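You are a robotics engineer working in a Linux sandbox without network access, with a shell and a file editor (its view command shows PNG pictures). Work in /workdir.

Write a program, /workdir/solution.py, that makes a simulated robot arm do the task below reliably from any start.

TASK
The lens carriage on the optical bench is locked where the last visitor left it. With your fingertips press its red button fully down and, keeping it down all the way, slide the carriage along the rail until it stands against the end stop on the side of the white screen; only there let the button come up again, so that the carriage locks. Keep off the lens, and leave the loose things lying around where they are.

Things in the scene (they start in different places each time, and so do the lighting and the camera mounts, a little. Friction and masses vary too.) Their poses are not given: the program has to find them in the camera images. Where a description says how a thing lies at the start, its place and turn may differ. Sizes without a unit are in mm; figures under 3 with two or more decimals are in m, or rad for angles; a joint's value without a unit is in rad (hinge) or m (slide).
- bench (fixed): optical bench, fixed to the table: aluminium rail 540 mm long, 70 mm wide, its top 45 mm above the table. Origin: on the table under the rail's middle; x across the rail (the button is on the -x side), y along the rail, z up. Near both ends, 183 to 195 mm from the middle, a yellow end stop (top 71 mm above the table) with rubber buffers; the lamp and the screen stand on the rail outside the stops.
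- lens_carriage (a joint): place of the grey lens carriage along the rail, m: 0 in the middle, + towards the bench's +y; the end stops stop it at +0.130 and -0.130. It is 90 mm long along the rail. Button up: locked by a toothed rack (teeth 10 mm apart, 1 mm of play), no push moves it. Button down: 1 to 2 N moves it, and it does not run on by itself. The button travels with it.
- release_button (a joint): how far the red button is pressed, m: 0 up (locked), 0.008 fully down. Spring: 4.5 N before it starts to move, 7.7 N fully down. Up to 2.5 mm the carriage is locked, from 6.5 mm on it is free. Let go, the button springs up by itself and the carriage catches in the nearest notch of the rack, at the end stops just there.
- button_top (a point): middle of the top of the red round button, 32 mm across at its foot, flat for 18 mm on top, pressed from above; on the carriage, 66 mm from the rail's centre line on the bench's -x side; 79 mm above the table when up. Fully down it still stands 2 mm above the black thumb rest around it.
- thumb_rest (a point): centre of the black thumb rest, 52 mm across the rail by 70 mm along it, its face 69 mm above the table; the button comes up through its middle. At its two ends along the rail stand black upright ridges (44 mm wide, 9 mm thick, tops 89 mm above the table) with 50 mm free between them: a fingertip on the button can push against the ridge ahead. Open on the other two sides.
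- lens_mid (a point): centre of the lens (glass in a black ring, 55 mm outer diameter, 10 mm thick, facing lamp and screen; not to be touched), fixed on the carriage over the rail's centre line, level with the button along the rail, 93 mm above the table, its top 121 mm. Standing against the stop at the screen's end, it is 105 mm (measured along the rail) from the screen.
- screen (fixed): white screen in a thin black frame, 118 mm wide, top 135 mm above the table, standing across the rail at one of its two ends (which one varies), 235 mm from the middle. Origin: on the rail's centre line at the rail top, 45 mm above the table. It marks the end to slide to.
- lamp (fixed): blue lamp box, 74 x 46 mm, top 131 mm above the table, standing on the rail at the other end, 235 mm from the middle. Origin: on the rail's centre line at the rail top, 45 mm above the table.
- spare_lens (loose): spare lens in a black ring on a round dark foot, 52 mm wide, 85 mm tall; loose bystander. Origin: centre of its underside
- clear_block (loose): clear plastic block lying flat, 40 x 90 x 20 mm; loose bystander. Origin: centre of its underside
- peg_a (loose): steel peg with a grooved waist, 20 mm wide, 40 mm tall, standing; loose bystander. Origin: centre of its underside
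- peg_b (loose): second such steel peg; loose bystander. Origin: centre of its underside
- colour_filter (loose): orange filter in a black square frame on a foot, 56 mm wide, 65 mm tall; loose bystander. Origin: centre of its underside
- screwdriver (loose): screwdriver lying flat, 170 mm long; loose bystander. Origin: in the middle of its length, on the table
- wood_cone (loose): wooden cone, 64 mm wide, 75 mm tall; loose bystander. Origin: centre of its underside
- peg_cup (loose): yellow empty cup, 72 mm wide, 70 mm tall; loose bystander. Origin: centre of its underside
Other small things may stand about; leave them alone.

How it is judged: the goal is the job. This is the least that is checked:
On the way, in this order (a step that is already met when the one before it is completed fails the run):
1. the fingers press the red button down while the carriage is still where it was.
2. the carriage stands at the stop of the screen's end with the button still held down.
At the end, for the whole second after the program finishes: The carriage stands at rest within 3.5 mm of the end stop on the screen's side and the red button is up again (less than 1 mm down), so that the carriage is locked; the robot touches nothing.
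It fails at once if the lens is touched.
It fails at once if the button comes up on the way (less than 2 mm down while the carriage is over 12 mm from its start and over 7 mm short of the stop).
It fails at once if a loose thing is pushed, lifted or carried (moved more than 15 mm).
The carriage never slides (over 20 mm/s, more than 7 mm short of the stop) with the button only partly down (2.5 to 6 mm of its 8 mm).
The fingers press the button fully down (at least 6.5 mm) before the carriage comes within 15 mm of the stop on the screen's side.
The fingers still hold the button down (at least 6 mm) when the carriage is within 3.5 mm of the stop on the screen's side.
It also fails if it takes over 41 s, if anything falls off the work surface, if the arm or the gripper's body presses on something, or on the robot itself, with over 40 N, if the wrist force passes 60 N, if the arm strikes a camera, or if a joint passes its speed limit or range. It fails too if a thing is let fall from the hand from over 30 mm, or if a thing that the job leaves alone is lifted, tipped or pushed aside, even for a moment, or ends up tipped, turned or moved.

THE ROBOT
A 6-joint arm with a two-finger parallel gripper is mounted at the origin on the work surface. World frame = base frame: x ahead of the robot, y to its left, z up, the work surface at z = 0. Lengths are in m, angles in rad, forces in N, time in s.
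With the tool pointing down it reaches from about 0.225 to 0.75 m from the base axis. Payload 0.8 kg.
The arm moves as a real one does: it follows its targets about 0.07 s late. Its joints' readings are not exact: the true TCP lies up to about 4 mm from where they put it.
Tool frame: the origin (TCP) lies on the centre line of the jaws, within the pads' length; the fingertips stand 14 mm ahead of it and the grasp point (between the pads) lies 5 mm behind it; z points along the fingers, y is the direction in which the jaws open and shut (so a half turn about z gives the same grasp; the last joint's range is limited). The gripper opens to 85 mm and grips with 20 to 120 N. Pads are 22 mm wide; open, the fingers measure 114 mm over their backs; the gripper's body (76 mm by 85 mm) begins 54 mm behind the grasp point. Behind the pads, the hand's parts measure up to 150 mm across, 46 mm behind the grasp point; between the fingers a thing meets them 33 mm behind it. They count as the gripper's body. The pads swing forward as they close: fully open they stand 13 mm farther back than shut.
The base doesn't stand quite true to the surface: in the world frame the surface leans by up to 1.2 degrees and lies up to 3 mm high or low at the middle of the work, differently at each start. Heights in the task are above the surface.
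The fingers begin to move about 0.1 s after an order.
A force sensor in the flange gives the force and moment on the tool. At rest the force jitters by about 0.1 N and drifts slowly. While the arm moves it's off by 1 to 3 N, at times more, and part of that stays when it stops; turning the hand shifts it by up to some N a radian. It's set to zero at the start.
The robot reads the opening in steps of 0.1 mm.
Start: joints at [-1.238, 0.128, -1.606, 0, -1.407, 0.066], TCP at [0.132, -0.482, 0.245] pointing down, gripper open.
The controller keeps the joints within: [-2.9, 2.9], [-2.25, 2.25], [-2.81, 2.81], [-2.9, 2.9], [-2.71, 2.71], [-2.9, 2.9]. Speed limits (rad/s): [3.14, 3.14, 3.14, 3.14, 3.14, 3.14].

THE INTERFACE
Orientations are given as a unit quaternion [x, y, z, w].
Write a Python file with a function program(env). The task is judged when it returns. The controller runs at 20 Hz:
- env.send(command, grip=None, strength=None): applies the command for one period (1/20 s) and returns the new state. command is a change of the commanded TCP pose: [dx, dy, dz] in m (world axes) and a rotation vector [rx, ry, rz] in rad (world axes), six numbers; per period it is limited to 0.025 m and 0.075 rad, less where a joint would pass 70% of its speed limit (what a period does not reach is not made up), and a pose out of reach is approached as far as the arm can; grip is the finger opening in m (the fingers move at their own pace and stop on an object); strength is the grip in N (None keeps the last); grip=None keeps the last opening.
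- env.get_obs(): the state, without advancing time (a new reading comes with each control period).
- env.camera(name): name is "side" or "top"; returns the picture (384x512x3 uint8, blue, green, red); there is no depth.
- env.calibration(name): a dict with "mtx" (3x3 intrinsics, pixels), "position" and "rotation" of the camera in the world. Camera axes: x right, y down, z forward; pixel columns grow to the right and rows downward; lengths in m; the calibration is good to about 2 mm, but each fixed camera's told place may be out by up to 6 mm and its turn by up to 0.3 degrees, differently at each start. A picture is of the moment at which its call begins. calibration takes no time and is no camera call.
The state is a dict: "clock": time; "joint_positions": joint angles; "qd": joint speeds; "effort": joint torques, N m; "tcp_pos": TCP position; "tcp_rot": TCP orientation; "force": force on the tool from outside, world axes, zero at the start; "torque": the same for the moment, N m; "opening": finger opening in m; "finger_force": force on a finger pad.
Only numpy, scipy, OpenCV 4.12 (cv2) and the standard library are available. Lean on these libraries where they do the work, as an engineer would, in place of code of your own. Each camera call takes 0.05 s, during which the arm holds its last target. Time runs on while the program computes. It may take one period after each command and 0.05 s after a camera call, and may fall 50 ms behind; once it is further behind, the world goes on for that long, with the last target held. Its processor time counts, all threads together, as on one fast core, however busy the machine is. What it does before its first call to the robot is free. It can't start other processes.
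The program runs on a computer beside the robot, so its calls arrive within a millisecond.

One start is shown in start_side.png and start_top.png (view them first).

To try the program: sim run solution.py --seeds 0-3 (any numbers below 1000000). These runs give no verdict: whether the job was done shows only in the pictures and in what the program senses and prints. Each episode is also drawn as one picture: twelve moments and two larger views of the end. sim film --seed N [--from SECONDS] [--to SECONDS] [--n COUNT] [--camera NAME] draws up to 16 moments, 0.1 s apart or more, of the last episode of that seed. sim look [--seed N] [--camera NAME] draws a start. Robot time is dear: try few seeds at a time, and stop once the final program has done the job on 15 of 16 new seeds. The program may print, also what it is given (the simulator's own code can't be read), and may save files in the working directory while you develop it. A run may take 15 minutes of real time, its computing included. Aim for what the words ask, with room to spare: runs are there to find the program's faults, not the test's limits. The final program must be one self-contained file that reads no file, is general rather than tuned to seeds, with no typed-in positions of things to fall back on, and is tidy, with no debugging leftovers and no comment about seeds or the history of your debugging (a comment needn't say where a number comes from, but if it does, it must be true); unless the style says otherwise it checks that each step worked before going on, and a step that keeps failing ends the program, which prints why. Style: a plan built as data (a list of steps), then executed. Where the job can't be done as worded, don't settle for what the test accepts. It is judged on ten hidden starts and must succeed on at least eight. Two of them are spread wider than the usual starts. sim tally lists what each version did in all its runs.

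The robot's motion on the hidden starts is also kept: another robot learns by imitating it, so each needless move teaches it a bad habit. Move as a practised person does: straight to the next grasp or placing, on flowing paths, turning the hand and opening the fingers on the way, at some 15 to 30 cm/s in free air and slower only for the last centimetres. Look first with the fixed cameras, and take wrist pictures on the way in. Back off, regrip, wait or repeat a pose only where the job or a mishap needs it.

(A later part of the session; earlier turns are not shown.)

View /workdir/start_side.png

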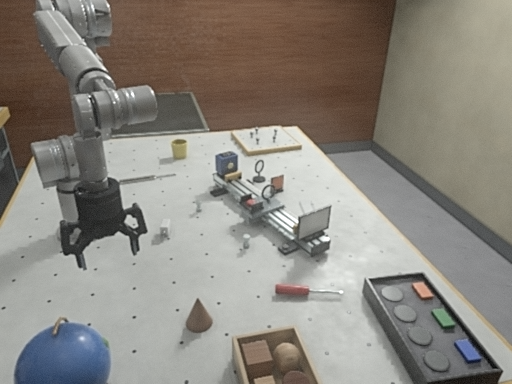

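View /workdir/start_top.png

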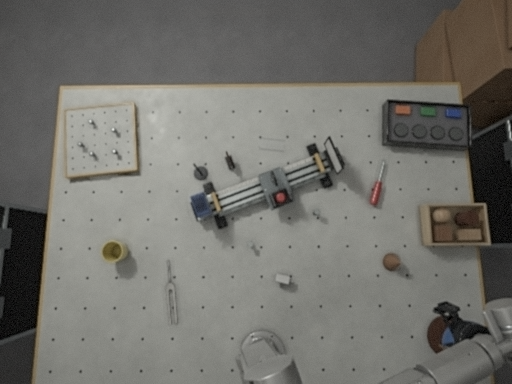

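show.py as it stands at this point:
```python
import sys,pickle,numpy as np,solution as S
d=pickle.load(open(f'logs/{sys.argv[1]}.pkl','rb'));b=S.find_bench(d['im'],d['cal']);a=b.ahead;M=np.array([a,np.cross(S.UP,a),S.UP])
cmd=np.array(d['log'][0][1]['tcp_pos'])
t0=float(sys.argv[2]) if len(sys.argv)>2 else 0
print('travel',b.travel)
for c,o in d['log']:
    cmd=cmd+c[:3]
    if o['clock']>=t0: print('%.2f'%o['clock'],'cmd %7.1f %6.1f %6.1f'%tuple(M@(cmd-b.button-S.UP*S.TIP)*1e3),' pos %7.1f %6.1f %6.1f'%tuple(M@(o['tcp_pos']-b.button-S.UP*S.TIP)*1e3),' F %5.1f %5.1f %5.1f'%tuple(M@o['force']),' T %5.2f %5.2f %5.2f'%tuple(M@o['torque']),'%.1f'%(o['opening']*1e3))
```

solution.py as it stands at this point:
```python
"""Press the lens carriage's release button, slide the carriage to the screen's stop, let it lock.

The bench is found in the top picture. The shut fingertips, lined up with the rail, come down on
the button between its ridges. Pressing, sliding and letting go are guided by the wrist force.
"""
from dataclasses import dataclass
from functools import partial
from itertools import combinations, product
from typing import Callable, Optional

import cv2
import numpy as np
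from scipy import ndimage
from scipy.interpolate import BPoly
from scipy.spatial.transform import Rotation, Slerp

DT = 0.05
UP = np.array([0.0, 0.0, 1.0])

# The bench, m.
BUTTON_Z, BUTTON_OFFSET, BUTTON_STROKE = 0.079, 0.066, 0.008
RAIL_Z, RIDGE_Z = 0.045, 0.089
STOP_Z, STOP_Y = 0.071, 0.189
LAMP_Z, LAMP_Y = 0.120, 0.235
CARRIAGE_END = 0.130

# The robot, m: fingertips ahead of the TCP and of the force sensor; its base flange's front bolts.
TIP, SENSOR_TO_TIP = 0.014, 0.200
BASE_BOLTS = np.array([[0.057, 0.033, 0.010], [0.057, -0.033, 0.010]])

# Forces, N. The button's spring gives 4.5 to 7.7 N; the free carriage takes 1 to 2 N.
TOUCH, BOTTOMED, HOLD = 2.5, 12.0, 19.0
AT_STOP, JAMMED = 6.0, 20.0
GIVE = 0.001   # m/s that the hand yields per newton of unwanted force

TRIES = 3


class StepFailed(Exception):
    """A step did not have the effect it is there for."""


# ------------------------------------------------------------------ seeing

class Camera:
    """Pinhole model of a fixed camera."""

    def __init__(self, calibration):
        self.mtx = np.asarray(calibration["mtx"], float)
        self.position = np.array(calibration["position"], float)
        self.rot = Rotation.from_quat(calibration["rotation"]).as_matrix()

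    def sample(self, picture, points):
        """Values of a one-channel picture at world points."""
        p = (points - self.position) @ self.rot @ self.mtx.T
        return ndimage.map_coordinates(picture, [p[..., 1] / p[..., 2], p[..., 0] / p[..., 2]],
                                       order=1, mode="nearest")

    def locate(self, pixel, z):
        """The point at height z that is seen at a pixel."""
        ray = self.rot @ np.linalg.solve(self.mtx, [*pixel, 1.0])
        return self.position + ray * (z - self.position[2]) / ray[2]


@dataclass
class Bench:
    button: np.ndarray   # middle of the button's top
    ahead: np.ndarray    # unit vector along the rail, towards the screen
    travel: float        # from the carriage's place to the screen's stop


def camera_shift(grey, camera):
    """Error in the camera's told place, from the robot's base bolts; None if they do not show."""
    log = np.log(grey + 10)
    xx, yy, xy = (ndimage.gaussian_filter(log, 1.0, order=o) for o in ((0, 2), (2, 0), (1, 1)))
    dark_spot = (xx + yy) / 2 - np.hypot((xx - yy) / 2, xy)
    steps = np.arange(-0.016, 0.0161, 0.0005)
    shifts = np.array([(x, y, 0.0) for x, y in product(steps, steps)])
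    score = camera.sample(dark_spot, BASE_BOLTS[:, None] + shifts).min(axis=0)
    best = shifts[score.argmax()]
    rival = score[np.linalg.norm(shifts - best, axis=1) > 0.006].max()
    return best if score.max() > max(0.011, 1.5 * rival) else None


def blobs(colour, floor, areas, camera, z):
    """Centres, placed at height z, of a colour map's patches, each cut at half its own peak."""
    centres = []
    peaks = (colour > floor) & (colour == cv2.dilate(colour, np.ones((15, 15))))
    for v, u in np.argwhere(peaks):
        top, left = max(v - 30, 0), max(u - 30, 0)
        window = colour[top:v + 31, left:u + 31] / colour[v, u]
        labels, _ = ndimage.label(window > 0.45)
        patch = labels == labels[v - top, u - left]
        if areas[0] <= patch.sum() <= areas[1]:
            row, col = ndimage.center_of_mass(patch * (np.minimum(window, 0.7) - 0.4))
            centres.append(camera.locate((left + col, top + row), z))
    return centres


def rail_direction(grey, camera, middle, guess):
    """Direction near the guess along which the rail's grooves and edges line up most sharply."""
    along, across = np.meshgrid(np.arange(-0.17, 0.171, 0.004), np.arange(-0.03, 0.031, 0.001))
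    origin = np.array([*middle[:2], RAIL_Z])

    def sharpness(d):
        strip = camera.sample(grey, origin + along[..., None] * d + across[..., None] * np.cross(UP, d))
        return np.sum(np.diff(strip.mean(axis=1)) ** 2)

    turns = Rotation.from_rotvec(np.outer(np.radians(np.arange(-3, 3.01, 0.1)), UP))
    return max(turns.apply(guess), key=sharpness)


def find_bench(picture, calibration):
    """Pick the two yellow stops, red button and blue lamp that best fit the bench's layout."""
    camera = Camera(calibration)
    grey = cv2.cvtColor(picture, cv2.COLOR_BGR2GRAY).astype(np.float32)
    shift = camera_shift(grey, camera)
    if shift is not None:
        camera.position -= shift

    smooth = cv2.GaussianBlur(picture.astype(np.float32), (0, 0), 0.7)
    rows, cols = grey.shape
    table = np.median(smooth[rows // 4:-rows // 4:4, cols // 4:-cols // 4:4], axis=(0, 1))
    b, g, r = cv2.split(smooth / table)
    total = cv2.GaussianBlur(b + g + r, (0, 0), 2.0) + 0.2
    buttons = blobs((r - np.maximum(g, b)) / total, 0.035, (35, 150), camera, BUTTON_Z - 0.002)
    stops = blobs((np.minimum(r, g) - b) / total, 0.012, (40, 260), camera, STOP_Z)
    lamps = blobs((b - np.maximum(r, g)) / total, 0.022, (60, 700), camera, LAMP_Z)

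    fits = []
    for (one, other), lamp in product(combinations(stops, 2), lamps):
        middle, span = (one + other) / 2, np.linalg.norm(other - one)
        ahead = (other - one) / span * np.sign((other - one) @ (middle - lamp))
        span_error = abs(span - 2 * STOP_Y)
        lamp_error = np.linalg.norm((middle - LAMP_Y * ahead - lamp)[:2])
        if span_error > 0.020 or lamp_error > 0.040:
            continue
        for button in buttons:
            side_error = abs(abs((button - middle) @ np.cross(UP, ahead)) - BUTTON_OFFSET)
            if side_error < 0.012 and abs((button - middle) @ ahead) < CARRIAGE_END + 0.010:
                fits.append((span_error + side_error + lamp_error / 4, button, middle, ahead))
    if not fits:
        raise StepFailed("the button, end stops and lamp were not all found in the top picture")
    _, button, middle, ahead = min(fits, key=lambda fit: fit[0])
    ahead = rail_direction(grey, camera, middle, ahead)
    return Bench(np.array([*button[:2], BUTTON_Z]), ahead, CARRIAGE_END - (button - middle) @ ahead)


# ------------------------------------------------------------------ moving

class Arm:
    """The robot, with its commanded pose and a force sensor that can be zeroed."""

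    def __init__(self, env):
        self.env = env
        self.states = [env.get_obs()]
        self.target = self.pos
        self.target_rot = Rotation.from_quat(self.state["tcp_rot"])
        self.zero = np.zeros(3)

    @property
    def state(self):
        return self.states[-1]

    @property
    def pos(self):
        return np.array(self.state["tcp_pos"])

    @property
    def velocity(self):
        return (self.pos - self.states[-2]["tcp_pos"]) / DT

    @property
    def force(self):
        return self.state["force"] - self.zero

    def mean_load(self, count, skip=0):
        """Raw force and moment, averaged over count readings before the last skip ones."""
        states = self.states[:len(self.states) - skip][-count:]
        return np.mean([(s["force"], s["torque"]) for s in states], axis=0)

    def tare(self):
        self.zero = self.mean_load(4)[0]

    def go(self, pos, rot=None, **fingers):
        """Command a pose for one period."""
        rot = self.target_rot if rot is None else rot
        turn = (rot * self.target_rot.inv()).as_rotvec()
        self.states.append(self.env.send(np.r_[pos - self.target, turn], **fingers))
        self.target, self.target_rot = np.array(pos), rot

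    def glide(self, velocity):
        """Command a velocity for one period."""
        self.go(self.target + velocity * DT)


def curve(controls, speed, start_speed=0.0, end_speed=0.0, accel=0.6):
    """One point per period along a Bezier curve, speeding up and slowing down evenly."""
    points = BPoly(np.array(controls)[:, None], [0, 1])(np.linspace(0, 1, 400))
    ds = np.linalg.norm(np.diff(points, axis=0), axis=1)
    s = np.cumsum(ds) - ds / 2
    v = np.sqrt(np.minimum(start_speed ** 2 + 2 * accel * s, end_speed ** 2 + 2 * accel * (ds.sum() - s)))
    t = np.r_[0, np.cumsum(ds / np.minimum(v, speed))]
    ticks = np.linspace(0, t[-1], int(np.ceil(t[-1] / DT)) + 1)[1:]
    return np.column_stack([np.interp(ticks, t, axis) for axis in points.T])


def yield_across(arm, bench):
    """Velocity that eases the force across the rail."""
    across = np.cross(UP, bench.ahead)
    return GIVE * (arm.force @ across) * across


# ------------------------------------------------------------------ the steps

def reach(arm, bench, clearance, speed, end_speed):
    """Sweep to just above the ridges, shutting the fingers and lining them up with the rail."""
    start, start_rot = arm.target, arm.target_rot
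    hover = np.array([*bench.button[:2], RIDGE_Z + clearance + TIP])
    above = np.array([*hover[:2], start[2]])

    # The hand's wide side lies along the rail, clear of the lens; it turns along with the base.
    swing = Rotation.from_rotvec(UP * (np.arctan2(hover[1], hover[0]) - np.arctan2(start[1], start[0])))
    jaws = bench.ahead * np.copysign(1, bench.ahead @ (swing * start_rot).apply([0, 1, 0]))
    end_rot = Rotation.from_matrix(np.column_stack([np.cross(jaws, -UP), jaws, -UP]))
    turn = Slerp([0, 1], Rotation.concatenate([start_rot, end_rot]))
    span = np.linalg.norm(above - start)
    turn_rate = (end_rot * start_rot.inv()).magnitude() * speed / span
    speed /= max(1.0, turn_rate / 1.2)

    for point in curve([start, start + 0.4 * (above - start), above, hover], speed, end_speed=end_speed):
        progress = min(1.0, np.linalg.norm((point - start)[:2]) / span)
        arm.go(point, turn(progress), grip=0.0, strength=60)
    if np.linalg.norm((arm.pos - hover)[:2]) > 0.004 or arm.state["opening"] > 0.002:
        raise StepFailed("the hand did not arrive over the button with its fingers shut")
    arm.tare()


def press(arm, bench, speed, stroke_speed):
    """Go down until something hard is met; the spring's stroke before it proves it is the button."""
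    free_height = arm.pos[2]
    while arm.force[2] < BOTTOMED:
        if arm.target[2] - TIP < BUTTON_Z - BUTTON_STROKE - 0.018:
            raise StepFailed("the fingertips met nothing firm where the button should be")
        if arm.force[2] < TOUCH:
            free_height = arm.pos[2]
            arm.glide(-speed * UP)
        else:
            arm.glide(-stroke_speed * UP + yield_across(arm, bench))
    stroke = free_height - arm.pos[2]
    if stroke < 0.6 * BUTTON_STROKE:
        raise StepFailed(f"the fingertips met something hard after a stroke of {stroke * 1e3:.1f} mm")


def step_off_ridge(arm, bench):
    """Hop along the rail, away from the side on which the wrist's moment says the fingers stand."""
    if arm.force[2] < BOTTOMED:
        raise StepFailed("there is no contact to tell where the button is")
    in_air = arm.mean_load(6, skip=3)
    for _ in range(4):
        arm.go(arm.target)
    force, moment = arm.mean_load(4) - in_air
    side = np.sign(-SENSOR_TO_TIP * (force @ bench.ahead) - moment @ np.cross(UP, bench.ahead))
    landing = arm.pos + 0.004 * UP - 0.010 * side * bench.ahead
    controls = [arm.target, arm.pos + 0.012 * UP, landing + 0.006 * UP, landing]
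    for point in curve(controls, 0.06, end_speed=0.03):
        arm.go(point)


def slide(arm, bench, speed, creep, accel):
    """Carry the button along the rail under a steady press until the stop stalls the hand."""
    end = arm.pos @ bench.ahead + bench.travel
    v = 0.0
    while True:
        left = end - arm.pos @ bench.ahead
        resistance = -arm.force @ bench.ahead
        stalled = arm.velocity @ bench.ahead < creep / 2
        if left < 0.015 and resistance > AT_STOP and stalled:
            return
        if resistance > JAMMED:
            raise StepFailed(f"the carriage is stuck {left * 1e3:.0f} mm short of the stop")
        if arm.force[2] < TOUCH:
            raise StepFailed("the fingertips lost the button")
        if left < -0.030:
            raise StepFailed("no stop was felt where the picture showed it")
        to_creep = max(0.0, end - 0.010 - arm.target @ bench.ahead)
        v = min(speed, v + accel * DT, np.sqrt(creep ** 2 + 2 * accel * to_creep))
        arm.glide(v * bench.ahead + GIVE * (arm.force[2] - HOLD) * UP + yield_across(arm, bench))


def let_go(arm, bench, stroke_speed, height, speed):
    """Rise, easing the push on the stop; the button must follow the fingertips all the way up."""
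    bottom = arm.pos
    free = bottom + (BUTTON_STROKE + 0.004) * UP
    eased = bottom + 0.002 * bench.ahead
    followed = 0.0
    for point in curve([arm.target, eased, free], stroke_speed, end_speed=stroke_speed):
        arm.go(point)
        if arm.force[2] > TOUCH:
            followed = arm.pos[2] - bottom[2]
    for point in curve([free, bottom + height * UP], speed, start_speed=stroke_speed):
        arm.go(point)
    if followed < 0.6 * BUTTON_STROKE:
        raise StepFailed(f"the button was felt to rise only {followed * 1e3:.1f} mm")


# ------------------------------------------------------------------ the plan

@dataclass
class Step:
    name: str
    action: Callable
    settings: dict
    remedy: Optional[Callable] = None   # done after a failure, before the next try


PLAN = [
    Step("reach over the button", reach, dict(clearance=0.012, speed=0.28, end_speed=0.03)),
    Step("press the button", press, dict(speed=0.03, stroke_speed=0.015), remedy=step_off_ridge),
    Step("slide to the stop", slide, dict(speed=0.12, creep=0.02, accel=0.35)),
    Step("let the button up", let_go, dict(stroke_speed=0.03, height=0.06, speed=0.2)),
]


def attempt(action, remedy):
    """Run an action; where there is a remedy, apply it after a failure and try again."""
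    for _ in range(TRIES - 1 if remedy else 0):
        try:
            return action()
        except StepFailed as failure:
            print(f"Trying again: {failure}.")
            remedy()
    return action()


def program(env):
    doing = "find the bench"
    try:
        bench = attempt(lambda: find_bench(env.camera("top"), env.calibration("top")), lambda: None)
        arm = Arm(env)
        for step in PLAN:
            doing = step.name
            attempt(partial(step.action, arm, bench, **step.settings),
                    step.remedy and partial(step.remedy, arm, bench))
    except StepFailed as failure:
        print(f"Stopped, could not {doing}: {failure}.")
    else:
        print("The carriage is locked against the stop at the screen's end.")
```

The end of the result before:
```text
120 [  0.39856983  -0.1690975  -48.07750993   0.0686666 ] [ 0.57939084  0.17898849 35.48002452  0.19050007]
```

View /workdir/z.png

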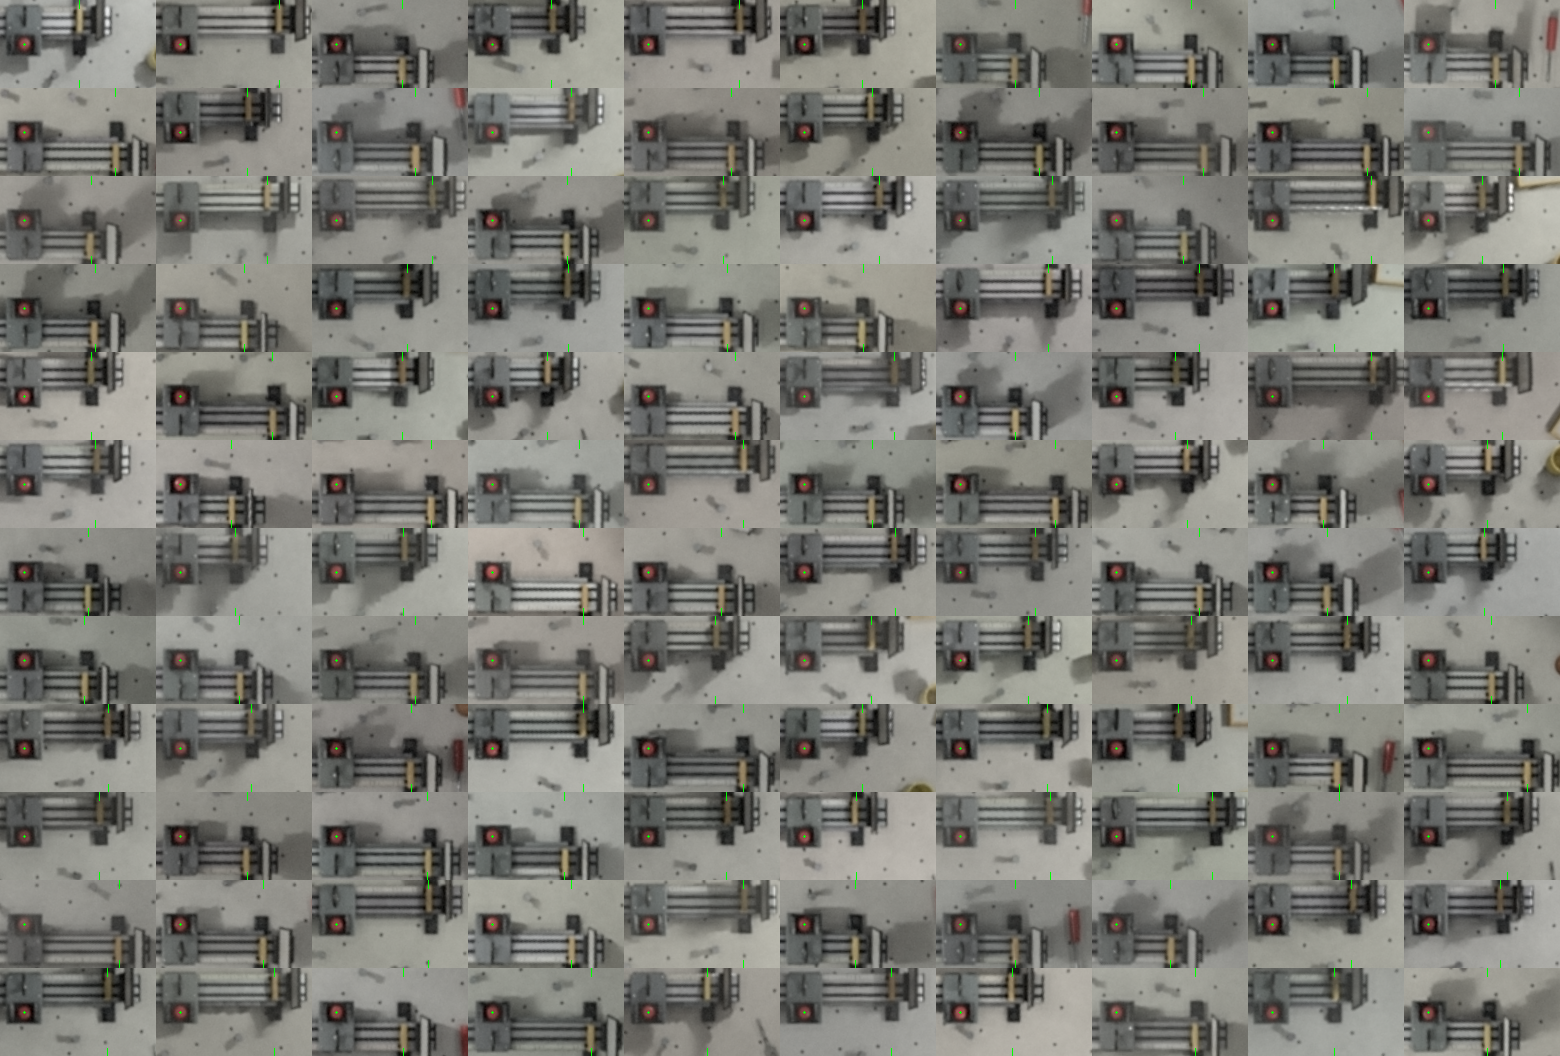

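```bash
cd /workdir; python3 - <<'E'
s=open('solution.py').read()
s=s.replace("        if left < -0.030:","        if arm.target @ bench.ahead > end + 0.035:")
open('solution.py','w').write(s)
E
cat solution.py wrap.py > dev.py; cat >> dev.py <<E
_fb=find_bench
def find_bench(p,c):
    b=_fb(p,c); b.button=b.button-0.015*b.ahead; return b
E
sim run dev.py --seeds 61 | tee out.txt; python3 show.py $(awk '/log /{print $2}' out.txt) 3.3 | awk 'NR<25||NR%4==0'; sim film --seed 61 --from 3 --to 8 --n 4 --camera side
```

```text
seed 61: ran (9.86 s, 0.06 s of it while the program computed)
  peaks (forces smoothed over 0.04 s; joint_speed as a share of its limit): {'wrist_N': 19.21, 'joint_speed': 0.24}
  printed:
    Trying again: the fingertips met something hard after a stroke of 1.6 mm.
    The carriage is locked against the stop at the screen's end.
    log 46f351
seed 61 drawn, picture: /workdir/pics/film_11_61.png
1 run
travel 0.10842383490428217
3.31 cmd   -15.0    0.0   16.0  pos   -15.0   -0.2   19.3  F   5.6   6.7   0.4  T -0.26  0.23 -0.27 0.0
3.36 cmd   -15.0    0.0   14.5  pos   -15.1   -0.2   17.8  F   5.7   6.7   0.2  T -0.27  0.21 -0.28 0.0
3.41 cmd   -15.0    0.0   13.0  pos   -15.2   -0.2   16.2  F   5.7   6.8   0.5  T -0.26  0.20 -0.28 0.0
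3.46 cmd   -15.0    0.0   11.5  pos   -15.2   -0.1   14.5  F   5.9   7.1   0.3  T -0.26  0.21 -0.27 0.0
3.51 cmd   -15.0    0.0   10.0  pos   -15.2   -0.0   12.8  F   5.3   6.7   0.5  T -0.26  0.21 -0.27 0.0
3.56 cmd   -15.0    0.0    8.5  pos   -15.2    0.1   11.2  F   5.9   7.2   0.2  T -0.26  0.23 -0.28 0.0
3.61 cmd   -15.0    0.0    7.0  pos   -15.3    0.1    9.6  F   6.1   6.9   0.6  T -0.27  0.22 -0.29 0.0
3.66 cmd   -15.0    0.0    5.5  pos   -15.3    0.1    8.0  F   5.6   7.0   0.3  T -0.26  0.23 -0.29 0.0
3.71 cmd   -15.0    0.0    4.0  pos   -15.3    0.2    6.5  F   6.3   7.3   0.0  T -0.26  0.24 -0.28 0.0
3.76 cmd   -15.0    0.0    2.5  pos   -15.3    0.2    4.9  F   5.3   6.9   0.4  T -0.27  0.21 -0.28 0.0
3.81 cmd   -15.0    0.0    1.0  pos   -15.3    0.2    3.4  F   5.7   7.2   0.3  T -0.28  0.22 -0.28 0.0
3.86 cmd   -15.0    0.0   -0.5  pos   -15.4    0.2    2.0  F   6.6   8.4   7.7  T -0.13  0.26 -0.30 -0.0
3.91 cmd   -15.0    0.1   -1.2  pos   -15.8    0.1    1.8  F   6.3  11.0  17.5  T  0.49  0.33 -0.33 -0.0
3.96 cmd   -15.0    0.1   -1.2  pos   -16.2   -0.0    1.8  F   6.3  12.9  17.0  T  0.75  0.35 -0.34 -0.0
4.01 cmd   -15.0    0.1   -1.2  pos   -16.4    0.0    1.8  F   6.4  12.4  16.6  T  0.67  0.35 -0.34 -0.0
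4.06 cmd   -15.0    0.1   -1.2  pos   -16.5    0.0    1.8  F   6.1  12.2  16.8  T  0.67  0.35 -0.35 -0.0
4.11 cmd   -15.0    0.1   -1.2  pos   -16.5    0.0    1.8  F   6.0  11.9  16.9  T  0.65  0.35 -0.35 -0.0
4.16 cmd   -15.1    0.1   -0.3  pos   -16.6    0.0    1.8  F   6.3  11.9  16.6  T  0.64  0.35 -0.35 -0.0
4.21 cmd   -15.2    0.1    2.1  pos   -16.6    0.0    1.9  F   6.4  11.2  11.9  T  0.48  0.35 -0.33 -0.0
4.26 cmd   -14.9    0.1    5.0  pos   -16.3    0.3    2.3  F   6.1   7.1  -0.2  T -0.31  0.21 -0.30 0.0
4.31 cmd   -14.0    0.0    7.9  pos   -15.5    1.0    3.5  F   5.3   7.1  -0.6  T -0.27  0.24 -0.29 0.0
4.36 cmd   -12.0    0.0   10.0  pos   -14.6    1.6    5.9  F   5.3   7.0  -0.0  T -0.25  0.23 -0.28 0.0
4.41 cmd    -9.1    0.0   10.0  pos   -13.1    1.3    8.6  F   5.3   7.2  -0.2  T -0.24  0.22 -0.27 0.0
4.61 cmd    -6.6    0.0    2.9  pos    -6.7   -0.0    5.9  F   4.9   6.8  -0.4  T -0.26  0.18 -0.28 0.0
4.81 cmd    -6.6    0.0   -3.1  pos    -6.7    0.0   -0.7  F   5.8   7.3   0.3  T -0.29  0.21 -0.28 0.0
5.01 cmd    -6.6    0.2   -6.9  pos    -6.8   -0.1   -4.8  F   5.9   9.0   5.6  T  0.01  0.18 -0.28 0.0
5.21 cmd    -6.6    0.5   -9.9  pos    -6.8   -0.1   -7.5  F   5.8   8.8   7.1  T -0.01  0.17 -0.27 0.0
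5.41 cmd    -6.6    0.8  -12.9  pos    -7.1   -0.1   -9.6  F   6.4  10.2  16.7  T  0.25  0.13 -0.28 0.0
5.61 cmd     2.2    1.6  -13.0  pos    -4.7   -0.1   -9.6  F   4.5   9.4  17.9  T  0.20  0.45 -0.28 0.0
5.81 cmd    23.8    2.0  -13.3  pos    13.3   -0.0   -9.7  F   2.6   9.6  17.2  T  0.02  0.57 -0.29 0.0
6.01 cmd    47.8    2.4  -13.6  pos    37.8   -0.0   -9.8  F   2.8   9.4  18.0  T -0.02  0.54 -0.28 0.0
6.21 cmd    71.8    2.8  -13.7  pos    61.9    0.0   -9.9  F   3.6   8.2  18.7  T -0.10  0.56 -0.29 0.0
6.41 cmd    89.7    2.9  -13.8  pos    83.7    0.1  -10.0  F   5.1   7.2  18.9  T -0.20  0.33 -0.27 0.0
6.61 cmd    94.7    3.1  -13.9  pos    91.7    0.1  -10.0  F   4.8   8.1  18.4  T -0.15  0.24 -0.29 0.0
6.81 cmd    98.7    3.3  -13.9  pos    95.4    0.1  -10.0  F   5.2   7.2  17.5  T -0.28  0.26 -0.28 0.0
7.01 cmd   102.7    3.3  -14.0  pos    99.3    0.1  -10.1  F   5.3   7.5  19.4  T -0.24  0.27 -0.29 0.0
7.21 cmd   106.7    3.4  -14.0  pos   103.4    0.1  -10.1  F   4.6   7.0  18.0  T -0.31  0.24 -0.27 0.0
7.41 cmd   107.9    2.3  -12.1  pos   104.9    0.1  -10.0  F  -1.4   7.2  13.2  T -0.34  1.53 -0.31 0.0
7.61 cmd   106.5    0.7   -6.7  pos   104.8    0.1   -7.3  F   1.0   6.9   6.0  T -0.35  1.00 -0.28 0.0
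7.81 cmd   105.3    0.1   -0.9  pos   104.7    0.1   -2.6  F   3.5   7.2   4.5  T -0.35  0.62 -0.29 0.0
8.01 cmd   104.8    0.1    7.4  pos   105.3    1.2    2.8  F   5.5   7.6  -0.6  T -0.28  0.20 -0.28 0.0
8.21 cmd   104.8    0.1   32.8  pos   105.0    0.8   23.9  F   5.9   6.7  -0.8  T -0.29  0.18 -0.29 0.0
8.41 cmd   104.8    0.1   49.2  pos   104.7   -0.3   48.0  F   5.4   6.8   0.0  T -0.29  0.18 -0.30 0.0
picture: /workdir/pics/part_1_61.png
```

```bash
cd /workdir; sim run solution.py --seeds 1000-1007
```

```text
seed 1000: ran (9.37 s, 0.07 s of it while the program computed)
  peaks (forces smoothed over 0.04 s; joint_speed as a share of its limit): {'wrist_N': 21.03, 'joint_speed': 0.25}
  printed:
    The carriage is locked against the stop at the screen's end.
seed 1001: ran (7.71 s, 0.06 s of it while the program computed)
  peaks (forces smoothed over 0.04 s; joint_speed as a share of its limit): {'wrist_N': 21.03, 'joint_speed': 0.21}
  printed:
    The carriage is locked against the stop at the screen's end.
seed 1002: ran (8.46 s, 0.06 s of it while the program computed)
  peaks (forces smoothed over 0.04 s; joint_speed as a share of its limit): {'wrist_N': 20.96, 'joint_speed': 0.21}
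  printed:
    The carriage is locked against the stop at the screen's end.
seed 1003: ran (8.42 s, 0.07 s of it while the program computed)
  peaks (forces smoothed over 0.04 s; joint_speed as a share of its limit): {'wrist_N': 21.9, 'joint_speed': 0.22}
  printed:
    The carriage is locked against the stop at the screen's end.
seed 1004: ran (8.41 s, 0.06 s of it while the program computed)
  peaks (forces smoothed over 0.04 s; joint_speed as a share of its limit): {'wrist_N': 19.83, 'joint_speed': 0.22}
  printed:
    The carriage is locked against the stop at the screen's end.
seed 1005: ran (8.77 s, 0.07 s of it while the program computed)
  peaks (forces smoothed over 0.04 s; joint_speed as a share of its limit): {'wrist_N': 20.7, 'joint_speed': 0.21}
  printed:
    The carriage is locked against the stop at the screen's end.
seed 1006: ran (8.55 s, 0.05 s of it while the program computed)
  peaks (forces smoothed over 0.04 s; joint_speed as a share of its limit): {'wrist_N': 19.71, 'joint_speed': 0.24}
  printed:
    The carriage is locked against the stop at the screen's end.
seed 1007: ran (8.95 s, 0.05 s of it while the program computed)
  peaks (forces smoothed over 0.04 s; joint_speed as a share of its limit): {'wrist_N': 20.69, 'joint_speed': 0.23}
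  printed:
    The carriage is locked against the stop at the screen's end.
seed 1000 drawn, picture: /workdir/pics/film_19_1000.png
seed 1001 drawn, picture: /workdir/pics/film_19_1001.png
seed 1002 drawn, picture: /workdir/pics/film_19_1002.png
seed 1003 drawn, picture: /workdir/pics/film_19_1003.png
seed 1004 drawn, picture: /workdir/pics/film_19_1004.png
seed 1005 drawn, picture: /workdir/pics/film_19_1005.png
seed 1006 drawn, picture: /workdir/pics/film_19_1006.png
seed 1007 drawn, picture: /workdir/pics/film_19_1007.png
8 run
```

```bash
cd /workdir; sim run solution.py --seeds 1008-1015 | grep -v drawn; sim tally | tail -4; python3 -c "
import cv2,glob,numpy as np
o=[]
for s in range(1000,1016):
    im=cv2.imread(glob.glob(f'pics/film_*_{s}.png')[0]);o.append(cv2.resize(im[675+140:675+330,600+190:600+430],None,fx=2,fy=2,interpolation=cv2.INTER_CUBIC))
cv2.imwrite('z.png',np.vstack([np.hstack(o[i*4:i*4+4]) for i in range(4)]))"
```

View /workdir/z.png

```bash
cd /workdir; cat solution.py
```

```text
seed 1008: ran (8.51 s, 0.06 s of it while the program computed)
  peaks (forces smoothed over 0.04 s; joint_speed as a share of its limit): {'wrist_N': 18.57, 'joint_speed': 0.26}
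  printed:
    The carriage is locked against the stop at the screen's end.
seed 1009: ran (9.01 s, 0.06 s of it while the program computed)
  peaks (forces smoothed over 0.04 s; joint_speed as a share of its limit): {'wrist_N': 23.29, 'joint_speed': 0.24}
  printed:
    The carriage is locked against the stop at the screen's end.
seed 1010: ran (8.46 s, 0.06 s of it while the program computed)
  peaks (forces smoothed over 0.04 s; joint_speed as a share of its limit): {'wrist_N': 20.1, 'joint_speed': 0.23}
  printed:
    The carriage is locked against the stop at the screen's end.
seed 1011: ran (8.21 s, 0.06 s of it while the program computed)
  peaks (forces smoothed over 0.04 s; joint_speed as a share of its limit): {'wrist_N': 23.45, 'joint_speed': 0.23}
  printed:
    The carriage is locked against the stop at the screen's end.
seed 1012: ran (8.45 s, 0.05 s of it while the program computed)
  peaks (forces smoothed over 0.04 s; joint_speed as a share of its limit): {'wrist_N': 21.01, 'joint_speed': 0.21}
  printed:
    The carriage is locked against the stop at the screen's end.
seed 1013: ran (8.61 s, 0.06 s of it while the program computed)
  peaks (forces smoothed over 0.04 s; joint_speed as a share of its limit): {'wrist_N': 21.04, 'joint_speed': 0.23}
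  printed:
    The carriage is locked against the stop at the screen's end.
seed 1014: ran (8.81 s, 0.06 s of it while the program computed)
  peaks (forces smoothed over 0.04 s; joint_speed as a share of its limit): {'wrist_N': 21.11, 'joint_speed': 0.24}
  printed:
    The carriage is locked against the stop at the screen's end.
seed 1015: ran (8.92 s, 0.07 s of it while the program computed)
  peaks (forces smoothed over 0.04 s; joint_speed as a share of its limit): {'wrist_N': 22.28, 'joint_speed': 0.28}
  printed:
    The carriage is locked against the stop at the screen's end.
8 run
version 4, dev.py: 1 runs, on seeds 2; peak wrist force 21 N, highest fall 0 mm, largest shift of a thing to be left alone 0 mm
version 5, dev.py: 1 runs, on seeds 9; peak wrist force 17 N, highest fall 0 mm, largest shift of a thing to be left alone 0 mm
version 6, dev.py: 1 runs, on seeds 61; peak wrist force 19 N, highest fall 0 mm, largest shift of a thing to be left alone 0 mm
version 7, solution.py as it stands: 16 runs, on seeds 1000-1015; peak wrist force 23 N, highest fall 0 mm, largest shift of a thing to be left alone 0 mm
```

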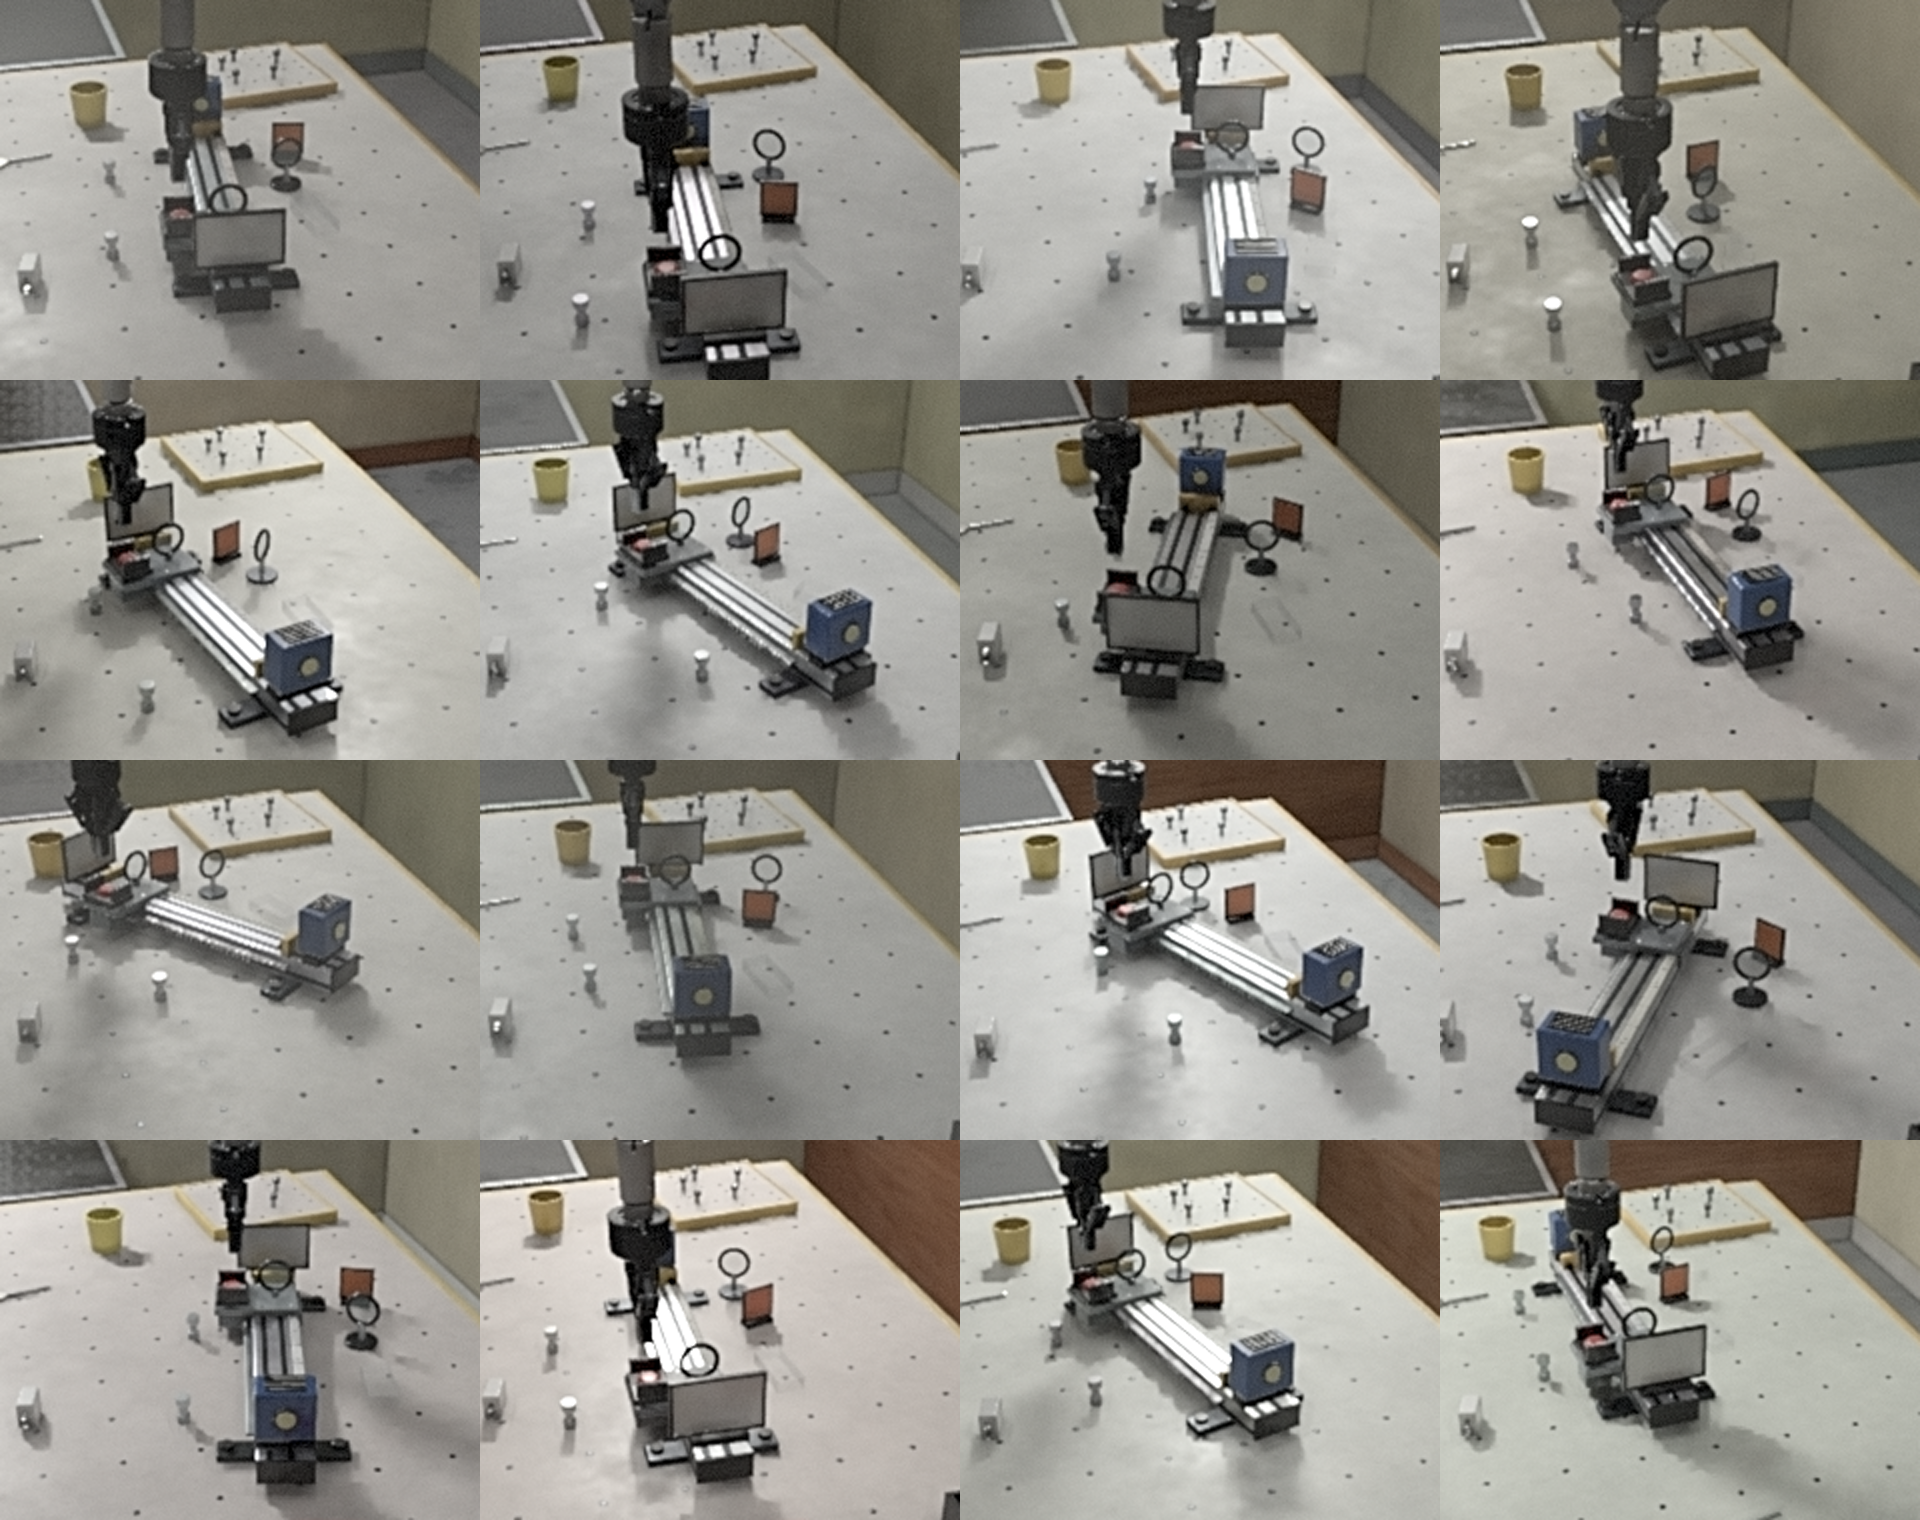

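```text
"""Press the lens carriage's release button, slide the carriage to the screen's stop, let it lock.

The bench is found in the top picture. The shut fingertips, lined up with the rail, come down on
the button between its ridges. Pressing, sliding and letting go are guided by the wrist force.
"""
from dataclasses import dataclass
from functools import partial
from itertools import combinations, product
from typing import Callable, Optional

import cv2
import numpy as np
from scipy import ndimage
from scipy.interpolate import BPoly
from scipy.spatial.transform import Rotation, Slerp

DT = 0.05
UP = np.array([0.0, 0.0, 1.0])

# The bench, m.
BUTTON_Z, BUTTON_OFFSET, BUTTON_STROKE = 0.079, 0.066, 0.008
RAIL_Z, RIDGE_Z = 0.045, 0.089
STOP_Z, STOP_Y = 0.071, 0.189
LAMP_Z, LAMP_Y = 0.120, 0.235
CARRIAGE_END = 0.130

# The robot, m: fingertips ahead of the TCP and of the force sensor; its base flange's front bolts.
TIP, SENSOR_TO_TIP = 0.014, 0.200
BASE_BOLTS = np.array([[0.057, 0.033, 0.010], [0.057, -0.033, 0.010]])

# Forces, N. The button's spring gives 4.5 to 7.7 N; the free carriage takes 1 to 2 N.
TOUCH, BOTTOMED, HOLD = 2.5, 12.0, 19.0
AT_STOP, JAMMED = 6.0, 20.0
GIVE = 0.001   # m/s that the hand yields per newton of unwanted force

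TRIES = 3


class StepFailed(Exception):
    """A step did not have the effect it is there for."""


# ------------------------------------------------------------------ seeing

class Camera:
    """Pinhole model of a fixed camera."""

    def __init__(self, calibration):
        self.mtx = np.asarray(calibration["mtx"], float)
        self.position = np.array(calibration["position"], float)
        self.rot = Rotation.from_quat(calibration["rotation"]).as_matrix()

    def sample(self, picture, points):
        """Values of a one-channel picture at world points."""
        p = (points - self.position) @ self.rot @ self.mtx.T
        return ndimage.map_coordinates(picture, [p[..., 1] / p[..., 2], p[..., 0] / p[..., 2]],
                                       order=1, mode="nearest")

    def locate(self, pixel, z):
        """The point at height z that is seen at a pixel."""
        ray = self.rot @ np.linalg.solve(self.mtx, [*pixel, 1.0])
        return self.position + ray * (z - self.position[2]) / ray[2]


@dataclass
class Bench:
    button: np.ndarray   # middle of the button's top
    ahead: np.ndarray    # unit vector along the rail, towards the screen
    travel: float        # from the carriage's place to the screen's stop


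def camera_shift(grey, camera):
    """Error in the camera's told place, from the robot's base bolts; None if they do not show."""
    log = np.log(grey + 10)
    xx, yy, xy = (ndimage.gaussian_filter(log, 1.0, order=o) for o in ((0, 2), (2, 0), (1, 1)))
    dark_spot = (xx + yy) / 2 - np.hypot((xx - yy) / 2, xy)
    steps = np.arange(-0.016, 0.0161, 0.0005)
    shifts = np.array([(x, y, 0.0) for x, y in product(steps, steps)])
    score = camera.sample(dark_spot, BASE_BOLTS[:, None] + shifts).min(axis=0)
    best = shifts[score.argmax()]
    rival = score[np.linalg.norm(shifts - best, axis=1) > 0.006].max()
    return best if score.max() > max(0.011, 1.5 * rival) else None


def blobs(colour, floor, areas, camera, z):
    """Centres, placed at height z, of a colour map's patches, each cut at half its own peak."""
    centres = []
    peaks = (colour > floor) & (colour == cv2.dilate(colour, np.ones((15, 15))))
    for v, u in np.argwhere(peaks):
        top, left = max(v - 30, 0), max(u - 30, 0)
        window = colour[top:v + 31, left:u + 31] / colour[v, u]
        labels, _ = ndimage.label(window > 0.45)
        patch = labels == labels[v - top, u - left]
        if areas[0] <= patch.sum() <= areas[1]:
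            row, col = ndimage.center_of_mass(patch * (np.minimum(window, 0.7) - 0.4))
            centres.append(camera.locate((left + col, top + row), z))
    return centres


def rail_direction(grey, camera, middle, guess):
    """Direction near the guess along which the rail's grooves and edges line up most sharply."""
    along, across = np.meshgrid(np.arange(-0.17, 0.171, 0.004), np.arange(-0.03, 0.031, 0.001))
    origin = np.array([*middle[:2], RAIL_Z])

    def sharpness(d):
        strip = camera.sample(grey, origin + along[..., None] * d + across[..., None] * np.cross(UP, d))
        return np.sum(np.diff(strip.mean(axis=1)) ** 2)

    turns = Rotation.from_rotvec(np.outer(np.radians(np.arange(-3, 3.01, 0.1)), UP))
    return max(turns.apply(guess), key=sharpness)


def find_bench(picture, calibration):
    """Pick the two yellow stops, red button and blue lamp that best fit the bench's layout."""
    camera = Camera(calibration)
    grey = cv2.cvtColor(picture, cv2.COLOR_BGR2GRAY).astype(np.float32)
    shift = camera_shift(grey, camera)
    if shift is not None:
        camera.position -= shift

    smooth = cv2.GaussianBlur(picture.astype(np.float32), (0, 0), 0.7)
    rows, cols = grey.shape
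    table = np.median(smooth[rows // 4:-rows // 4:4, cols // 4:-cols // 4:4], axis=(0, 1))
    b, g, r = cv2.split(smooth / table)
    total = cv2.GaussianBlur(b + g + r, (0, 0), 2.0) + 0.2
    buttons = blobs((r - np.maximum(g, b)) / total, 0.035, (35, 150), camera, BUTTON_Z - 0.002)
    stops = blobs((np.minimum(r, g) - b) / total, 0.012, (40, 260), camera, STOP_Z)
    lamps = blobs((b - np.maximum(r, g)) / total, 0.022, (60, 700), camera, LAMP_Z)

    fits = []
    for (one, other), lamp in product(combinations(stops, 2), lamps):
        middle, span = (one + other) / 2, np.linalg.norm(other - one)
        ahead = (other - one) / span * np.sign((other - one) @ (middle - lamp))
        span_error = abs(span - 2 * STOP_Y)
        lamp_error = np.linalg.norm((middle - LAMP_Y * ahead - lamp)[:2])
        if span_error > 0.020 or lamp_error > 0.040:
            continue
        for button in buttons:
            side_error = abs(abs((button - middle) @ np.cross(UP, ahead)) - BUTTON_OFFSET)
            if side_error < 0.012 and abs((button - middle) @ ahead) < CARRIAGE_END + 0.010:
                fits.append((span_error + side_error + lamp_error / 4, button, middle, ahead))
    if not fits:
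        raise StepFailed("the button, end stops and lamp were not all found in the top picture")
    _, button, middle, ahead = min(fits, key=lambda fit: fit[0])
    ahead = rail_direction(grey, camera, middle, ahead)
    return Bench(np.array([*button[:2], BUTTON_Z]), ahead, CARRIAGE_END - (button - middle) @ ahead)


# ------------------------------------------------------------------ moving

class Arm:
    """The robot, with its commanded pose and a force sensor that can be zeroed."""

    def __init__(self, env):
        self.env = env
        self.states = [env.get_obs()]
        self.target = self.pos
        self.target_rot = Rotation.from_quat(self.state["tcp_rot"])
        self.zero = np.zeros(3)

    @property
    def state(self):
        return self.states[-1]

    @property
    def pos(self):
        return np.array(self.state["tcp_pos"])

    @property
    def velocity(self):
        return (self.pos - self.states[-2]["tcp_pos"]) / DT

    @property
    def force(self):
        return self.state["force"] - self.zero

    def mean_load(self, count, skip=0):
        """Raw force and moment, averaged over count readings before the last skip ones."""
        states = self.states[:len(self.states) - skip][-count:]
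        return np.mean([(s["force"], s["torque"]) for s in states], axis=0)

    def tare(self):
        self.zero = self.mean_load(4)[0]

    def go(self, pos, rot=None, **fingers):
        """Command a pose for one period."""
        rot = self.target_rot if rot is None else rot
        turn = (rot * self.target_rot.inv()).as_rotvec()
        self.states.append(self.env.send(np.r_[pos - self.target, turn], **fingers))
        self.target, self.target_rot = np.array(pos), rot

    def glide(self, velocity):
        """Command a velocity for one period."""
        self.go(self.target + velocity * DT)


def curve(controls, speed, start_speed=0.0, end_speed=0.0, accel=0.6):
    """One point per period along a Bezier curve, speeding up and slowing down evenly."""
    points = BPoly(np.array(controls)[:, None], [0, 1])(np.linspace(0, 1, 400))
    ds = np.linalg.norm(np.diff(points, axis=0), axis=1)
    s = np.cumsum(ds) - ds / 2
    v = np.sqrt(np.minimum(start_speed ** 2 + 2 * accel * s, end_speed ** 2 + 2 * accel * (ds.sum() - s)))
    t = np.r_[0, np.cumsum(ds / np.minimum(v, speed))]
    ticks = np.linspace(0, t[-1], int(np.ceil(t[-1] / DT)) + 1)[1:]
    return np.column_stack([np.interp(ticks, t, axis) for axis in points.T])


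def yield_across(arm, bench):
    """Velocity that eases the force across the rail."""
    across = np.cross(UP, bench.ahead)
    return GIVE * (arm.force @ across) * across


# ------------------------------------------------------------------ the steps

def reach(arm, bench, clearance, speed, end_speed):
    """Sweep to just above the ridges, shutting the fingers and lining them up with the rail."""
    start, start_rot = arm.target, arm.target_rot
    hover = np.array([*bench.button[:2], RIDGE_Z + clearance + TIP])
    above = np.array([*hover[:2], start[2]])

    # The hand's wide side lies along the rail, clear of the lens; it turns along with the base.
    swing = Rotation.from_rotvec(UP * (np.arctan2(hover[1], hover[0]) - np.arctan2(start[1], start[0])))
    jaws = bench.ahead * np.copysign(1, bench.ahead @ (swing * start_rot).apply([0, 1, 0]))
    end_rot = Rotation.from_matrix(np.column_stack([np.cross(jaws, -UP), jaws, -UP]))
    turn = Slerp([0, 1], Rotation.concatenate([start_rot, end_rot]))
    span = np.linalg.norm(above - start)
    turn_rate = (end_rot * start_rot.inv()).magnitude() * speed / span
    speed /= max(1.0, turn_rate / 1.2)

    for point in curve([start, start + 0.4 * (above - start), above, hover], speed, end_speed=end_speed):
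        progress = min(1.0, np.linalg.norm((point - start)[:2]) / span)
        arm.go(point, turn(progress), grip=0.0, strength=60)
    if np.linalg.norm((arm.pos - hover)[:2]) > 0.004 or arm.state["opening"] > 0.002:
        raise StepFailed("the hand did not arrive over the button with its fingers shut")
    arm.tare()


def press(arm, bench, speed, stroke_speed):
    """Go down until something hard is met; the spring's stroke before it proves it is the button."""
    free_height = arm.pos[2]
    while arm.force[2] < BOTTOMED:
        if arm.target[2] - TIP < BUTTON_Z - BUTTON_STROKE - 0.018:
            raise StepFailed("the fingertips met nothing firm where the button should be")
        if arm.force[2] < TOUCH:
            free_height = arm.pos[2]
            arm.glide(-speed * UP)
        else:
            arm.glide(-stroke_speed * UP + yield_across(arm, bench))
    stroke = free_height - arm.pos[2]
    if stroke < 0.6 * BUTTON_STROKE:
        raise StepFailed(f"the fingertips met something hard after a stroke of {stroke * 1e3:.1f} mm")


def step_off_ridge(arm, bench):
    """Hop along the rail, away from the side on which the wrist's moment says the fingers stand."""
    if arm.force[2] < BOTTOMED:
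        raise StepFailed("there is no contact to tell where the button is")
    in_air = arm.mean_load(6, skip=3)
    for _ in range(4):
        arm.go(arm.target)
    force, moment = arm.mean_load(4) - in_air
    side = np.sign(-SENSOR_TO_TIP * (force @ bench.ahead) - moment @ np.cross(UP, bench.ahead))
    landing = arm.pos + 0.004 * UP - 0.010 * side * bench.ahead
    controls = [arm.target, arm.pos + 0.012 * UP, landing + 0.006 * UP, landing]
    for point in curve(controls, 0.06, end_speed=0.03):
        arm.go(point)


def slide(arm, bench, speed, creep, accel):
    """Carry the button along the rail under a steady press until the stop stalls the hand."""
    end = arm.pos @ bench.ahead + bench.travel
    v = 0.0
    while True:
        left = end - arm.pos @ bench.ahead
        resistance = -arm.force @ bench.ahead
        stalled = arm.velocity @ bench.ahead < creep / 2
        if left < 0.015 and resistance > AT_STOP and stalled:
            return
        if resistance > JAMMED:
            raise StepFailed(f"the carriage is stuck {left * 1e3:.0f} mm short of the stop")
        if arm.force[2] < TOUCH:
            raise StepFailed("the fingertips lost the button")
        if arm.target @ bench.ahead > end + 0.035:
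            raise StepFailed("no stop was felt where the picture showed it")
        to_creep = max(0.0, end - 0.010 - arm.target @ bench.ahead)
        v = min(speed, v + accel * DT, np.sqrt(creep ** 2 + 2 * accel * to_creep))
        arm.glide(v * bench.ahead + GIVE * (arm.force[2] - HOLD) * UP + yield_across(arm, bench))


def let_go(arm, bench, stroke_speed, height, speed):
    """Rise, easing the push on the stop; the button must follow the fingertips all the way up."""
    bottom = arm.pos
    free = bottom + (BUTTON_STROKE + 0.004) * UP
    eased = bottom + 0.002 * bench.ahead
    followed = 0.0
    for point in curve([arm.target, eased, free], stroke_speed, end_speed=stroke_speed):
        arm.go(point)
        if arm.force[2] > TOUCH:
            followed = arm.pos[2] - bottom[2]
    for point in curve([free, bottom + height * UP], speed, start_speed=stroke_speed):
        arm.go(point)
    if followed < 0.6 * BUTTON_STROKE:
        raise StepFailed(f"the button was felt to rise only {followed * 1e3:.1f} mm")


# ------------------------------------------------------------------ the plan

@dataclass
class Step:
    name: str
    action: Callable
    settings: dict
    remedy: Optional[Callable] = None   # done after a failure, before the next try


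PLAN = [
    Step("reach over the button", reach, dict(clearance=0.012, speed=0.28, end_speed=0.03)),
    Step("press the button", press, dict(speed=0.03, stroke_speed=0.015), remedy=step_off_ridge),
    Step("slide to the stop", slide, dict(speed=0.12, creep=0.02, accel=0.35)),
    Step("let the button up", let_go, dict(stroke_speed=0.03, height=0.06, speed=0.2)),
]


def attempt(action, remedy):
    """Run an action; where there is a remedy, apply it after a failure and try again."""
    for _ in range(TRIES - 1 if remedy else 0):
        try:
            return action()
        except StepFailed as failure:
            print(f"Trying again: {failure}.")
            remedy()
    return action()


def program(env):
    doing = "find the bench"
    try:
        bench = attempt(lambda: find_bench(env.camera("top"), env.calibration("top")), lambda: None)
        arm = Arm(env)
        for step in PLAN:
            doing = step.name
            attempt(partial(step.action, arm, bench, **step.settings),
                    step.remedy and partial(step.remedy, arm, bench))
    except StepFailed as failure:
        print(f"Stopped, could not {doing}: {failure}.")
    else:
        print("The carriage is locked against the stop at the screen's end.")
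```

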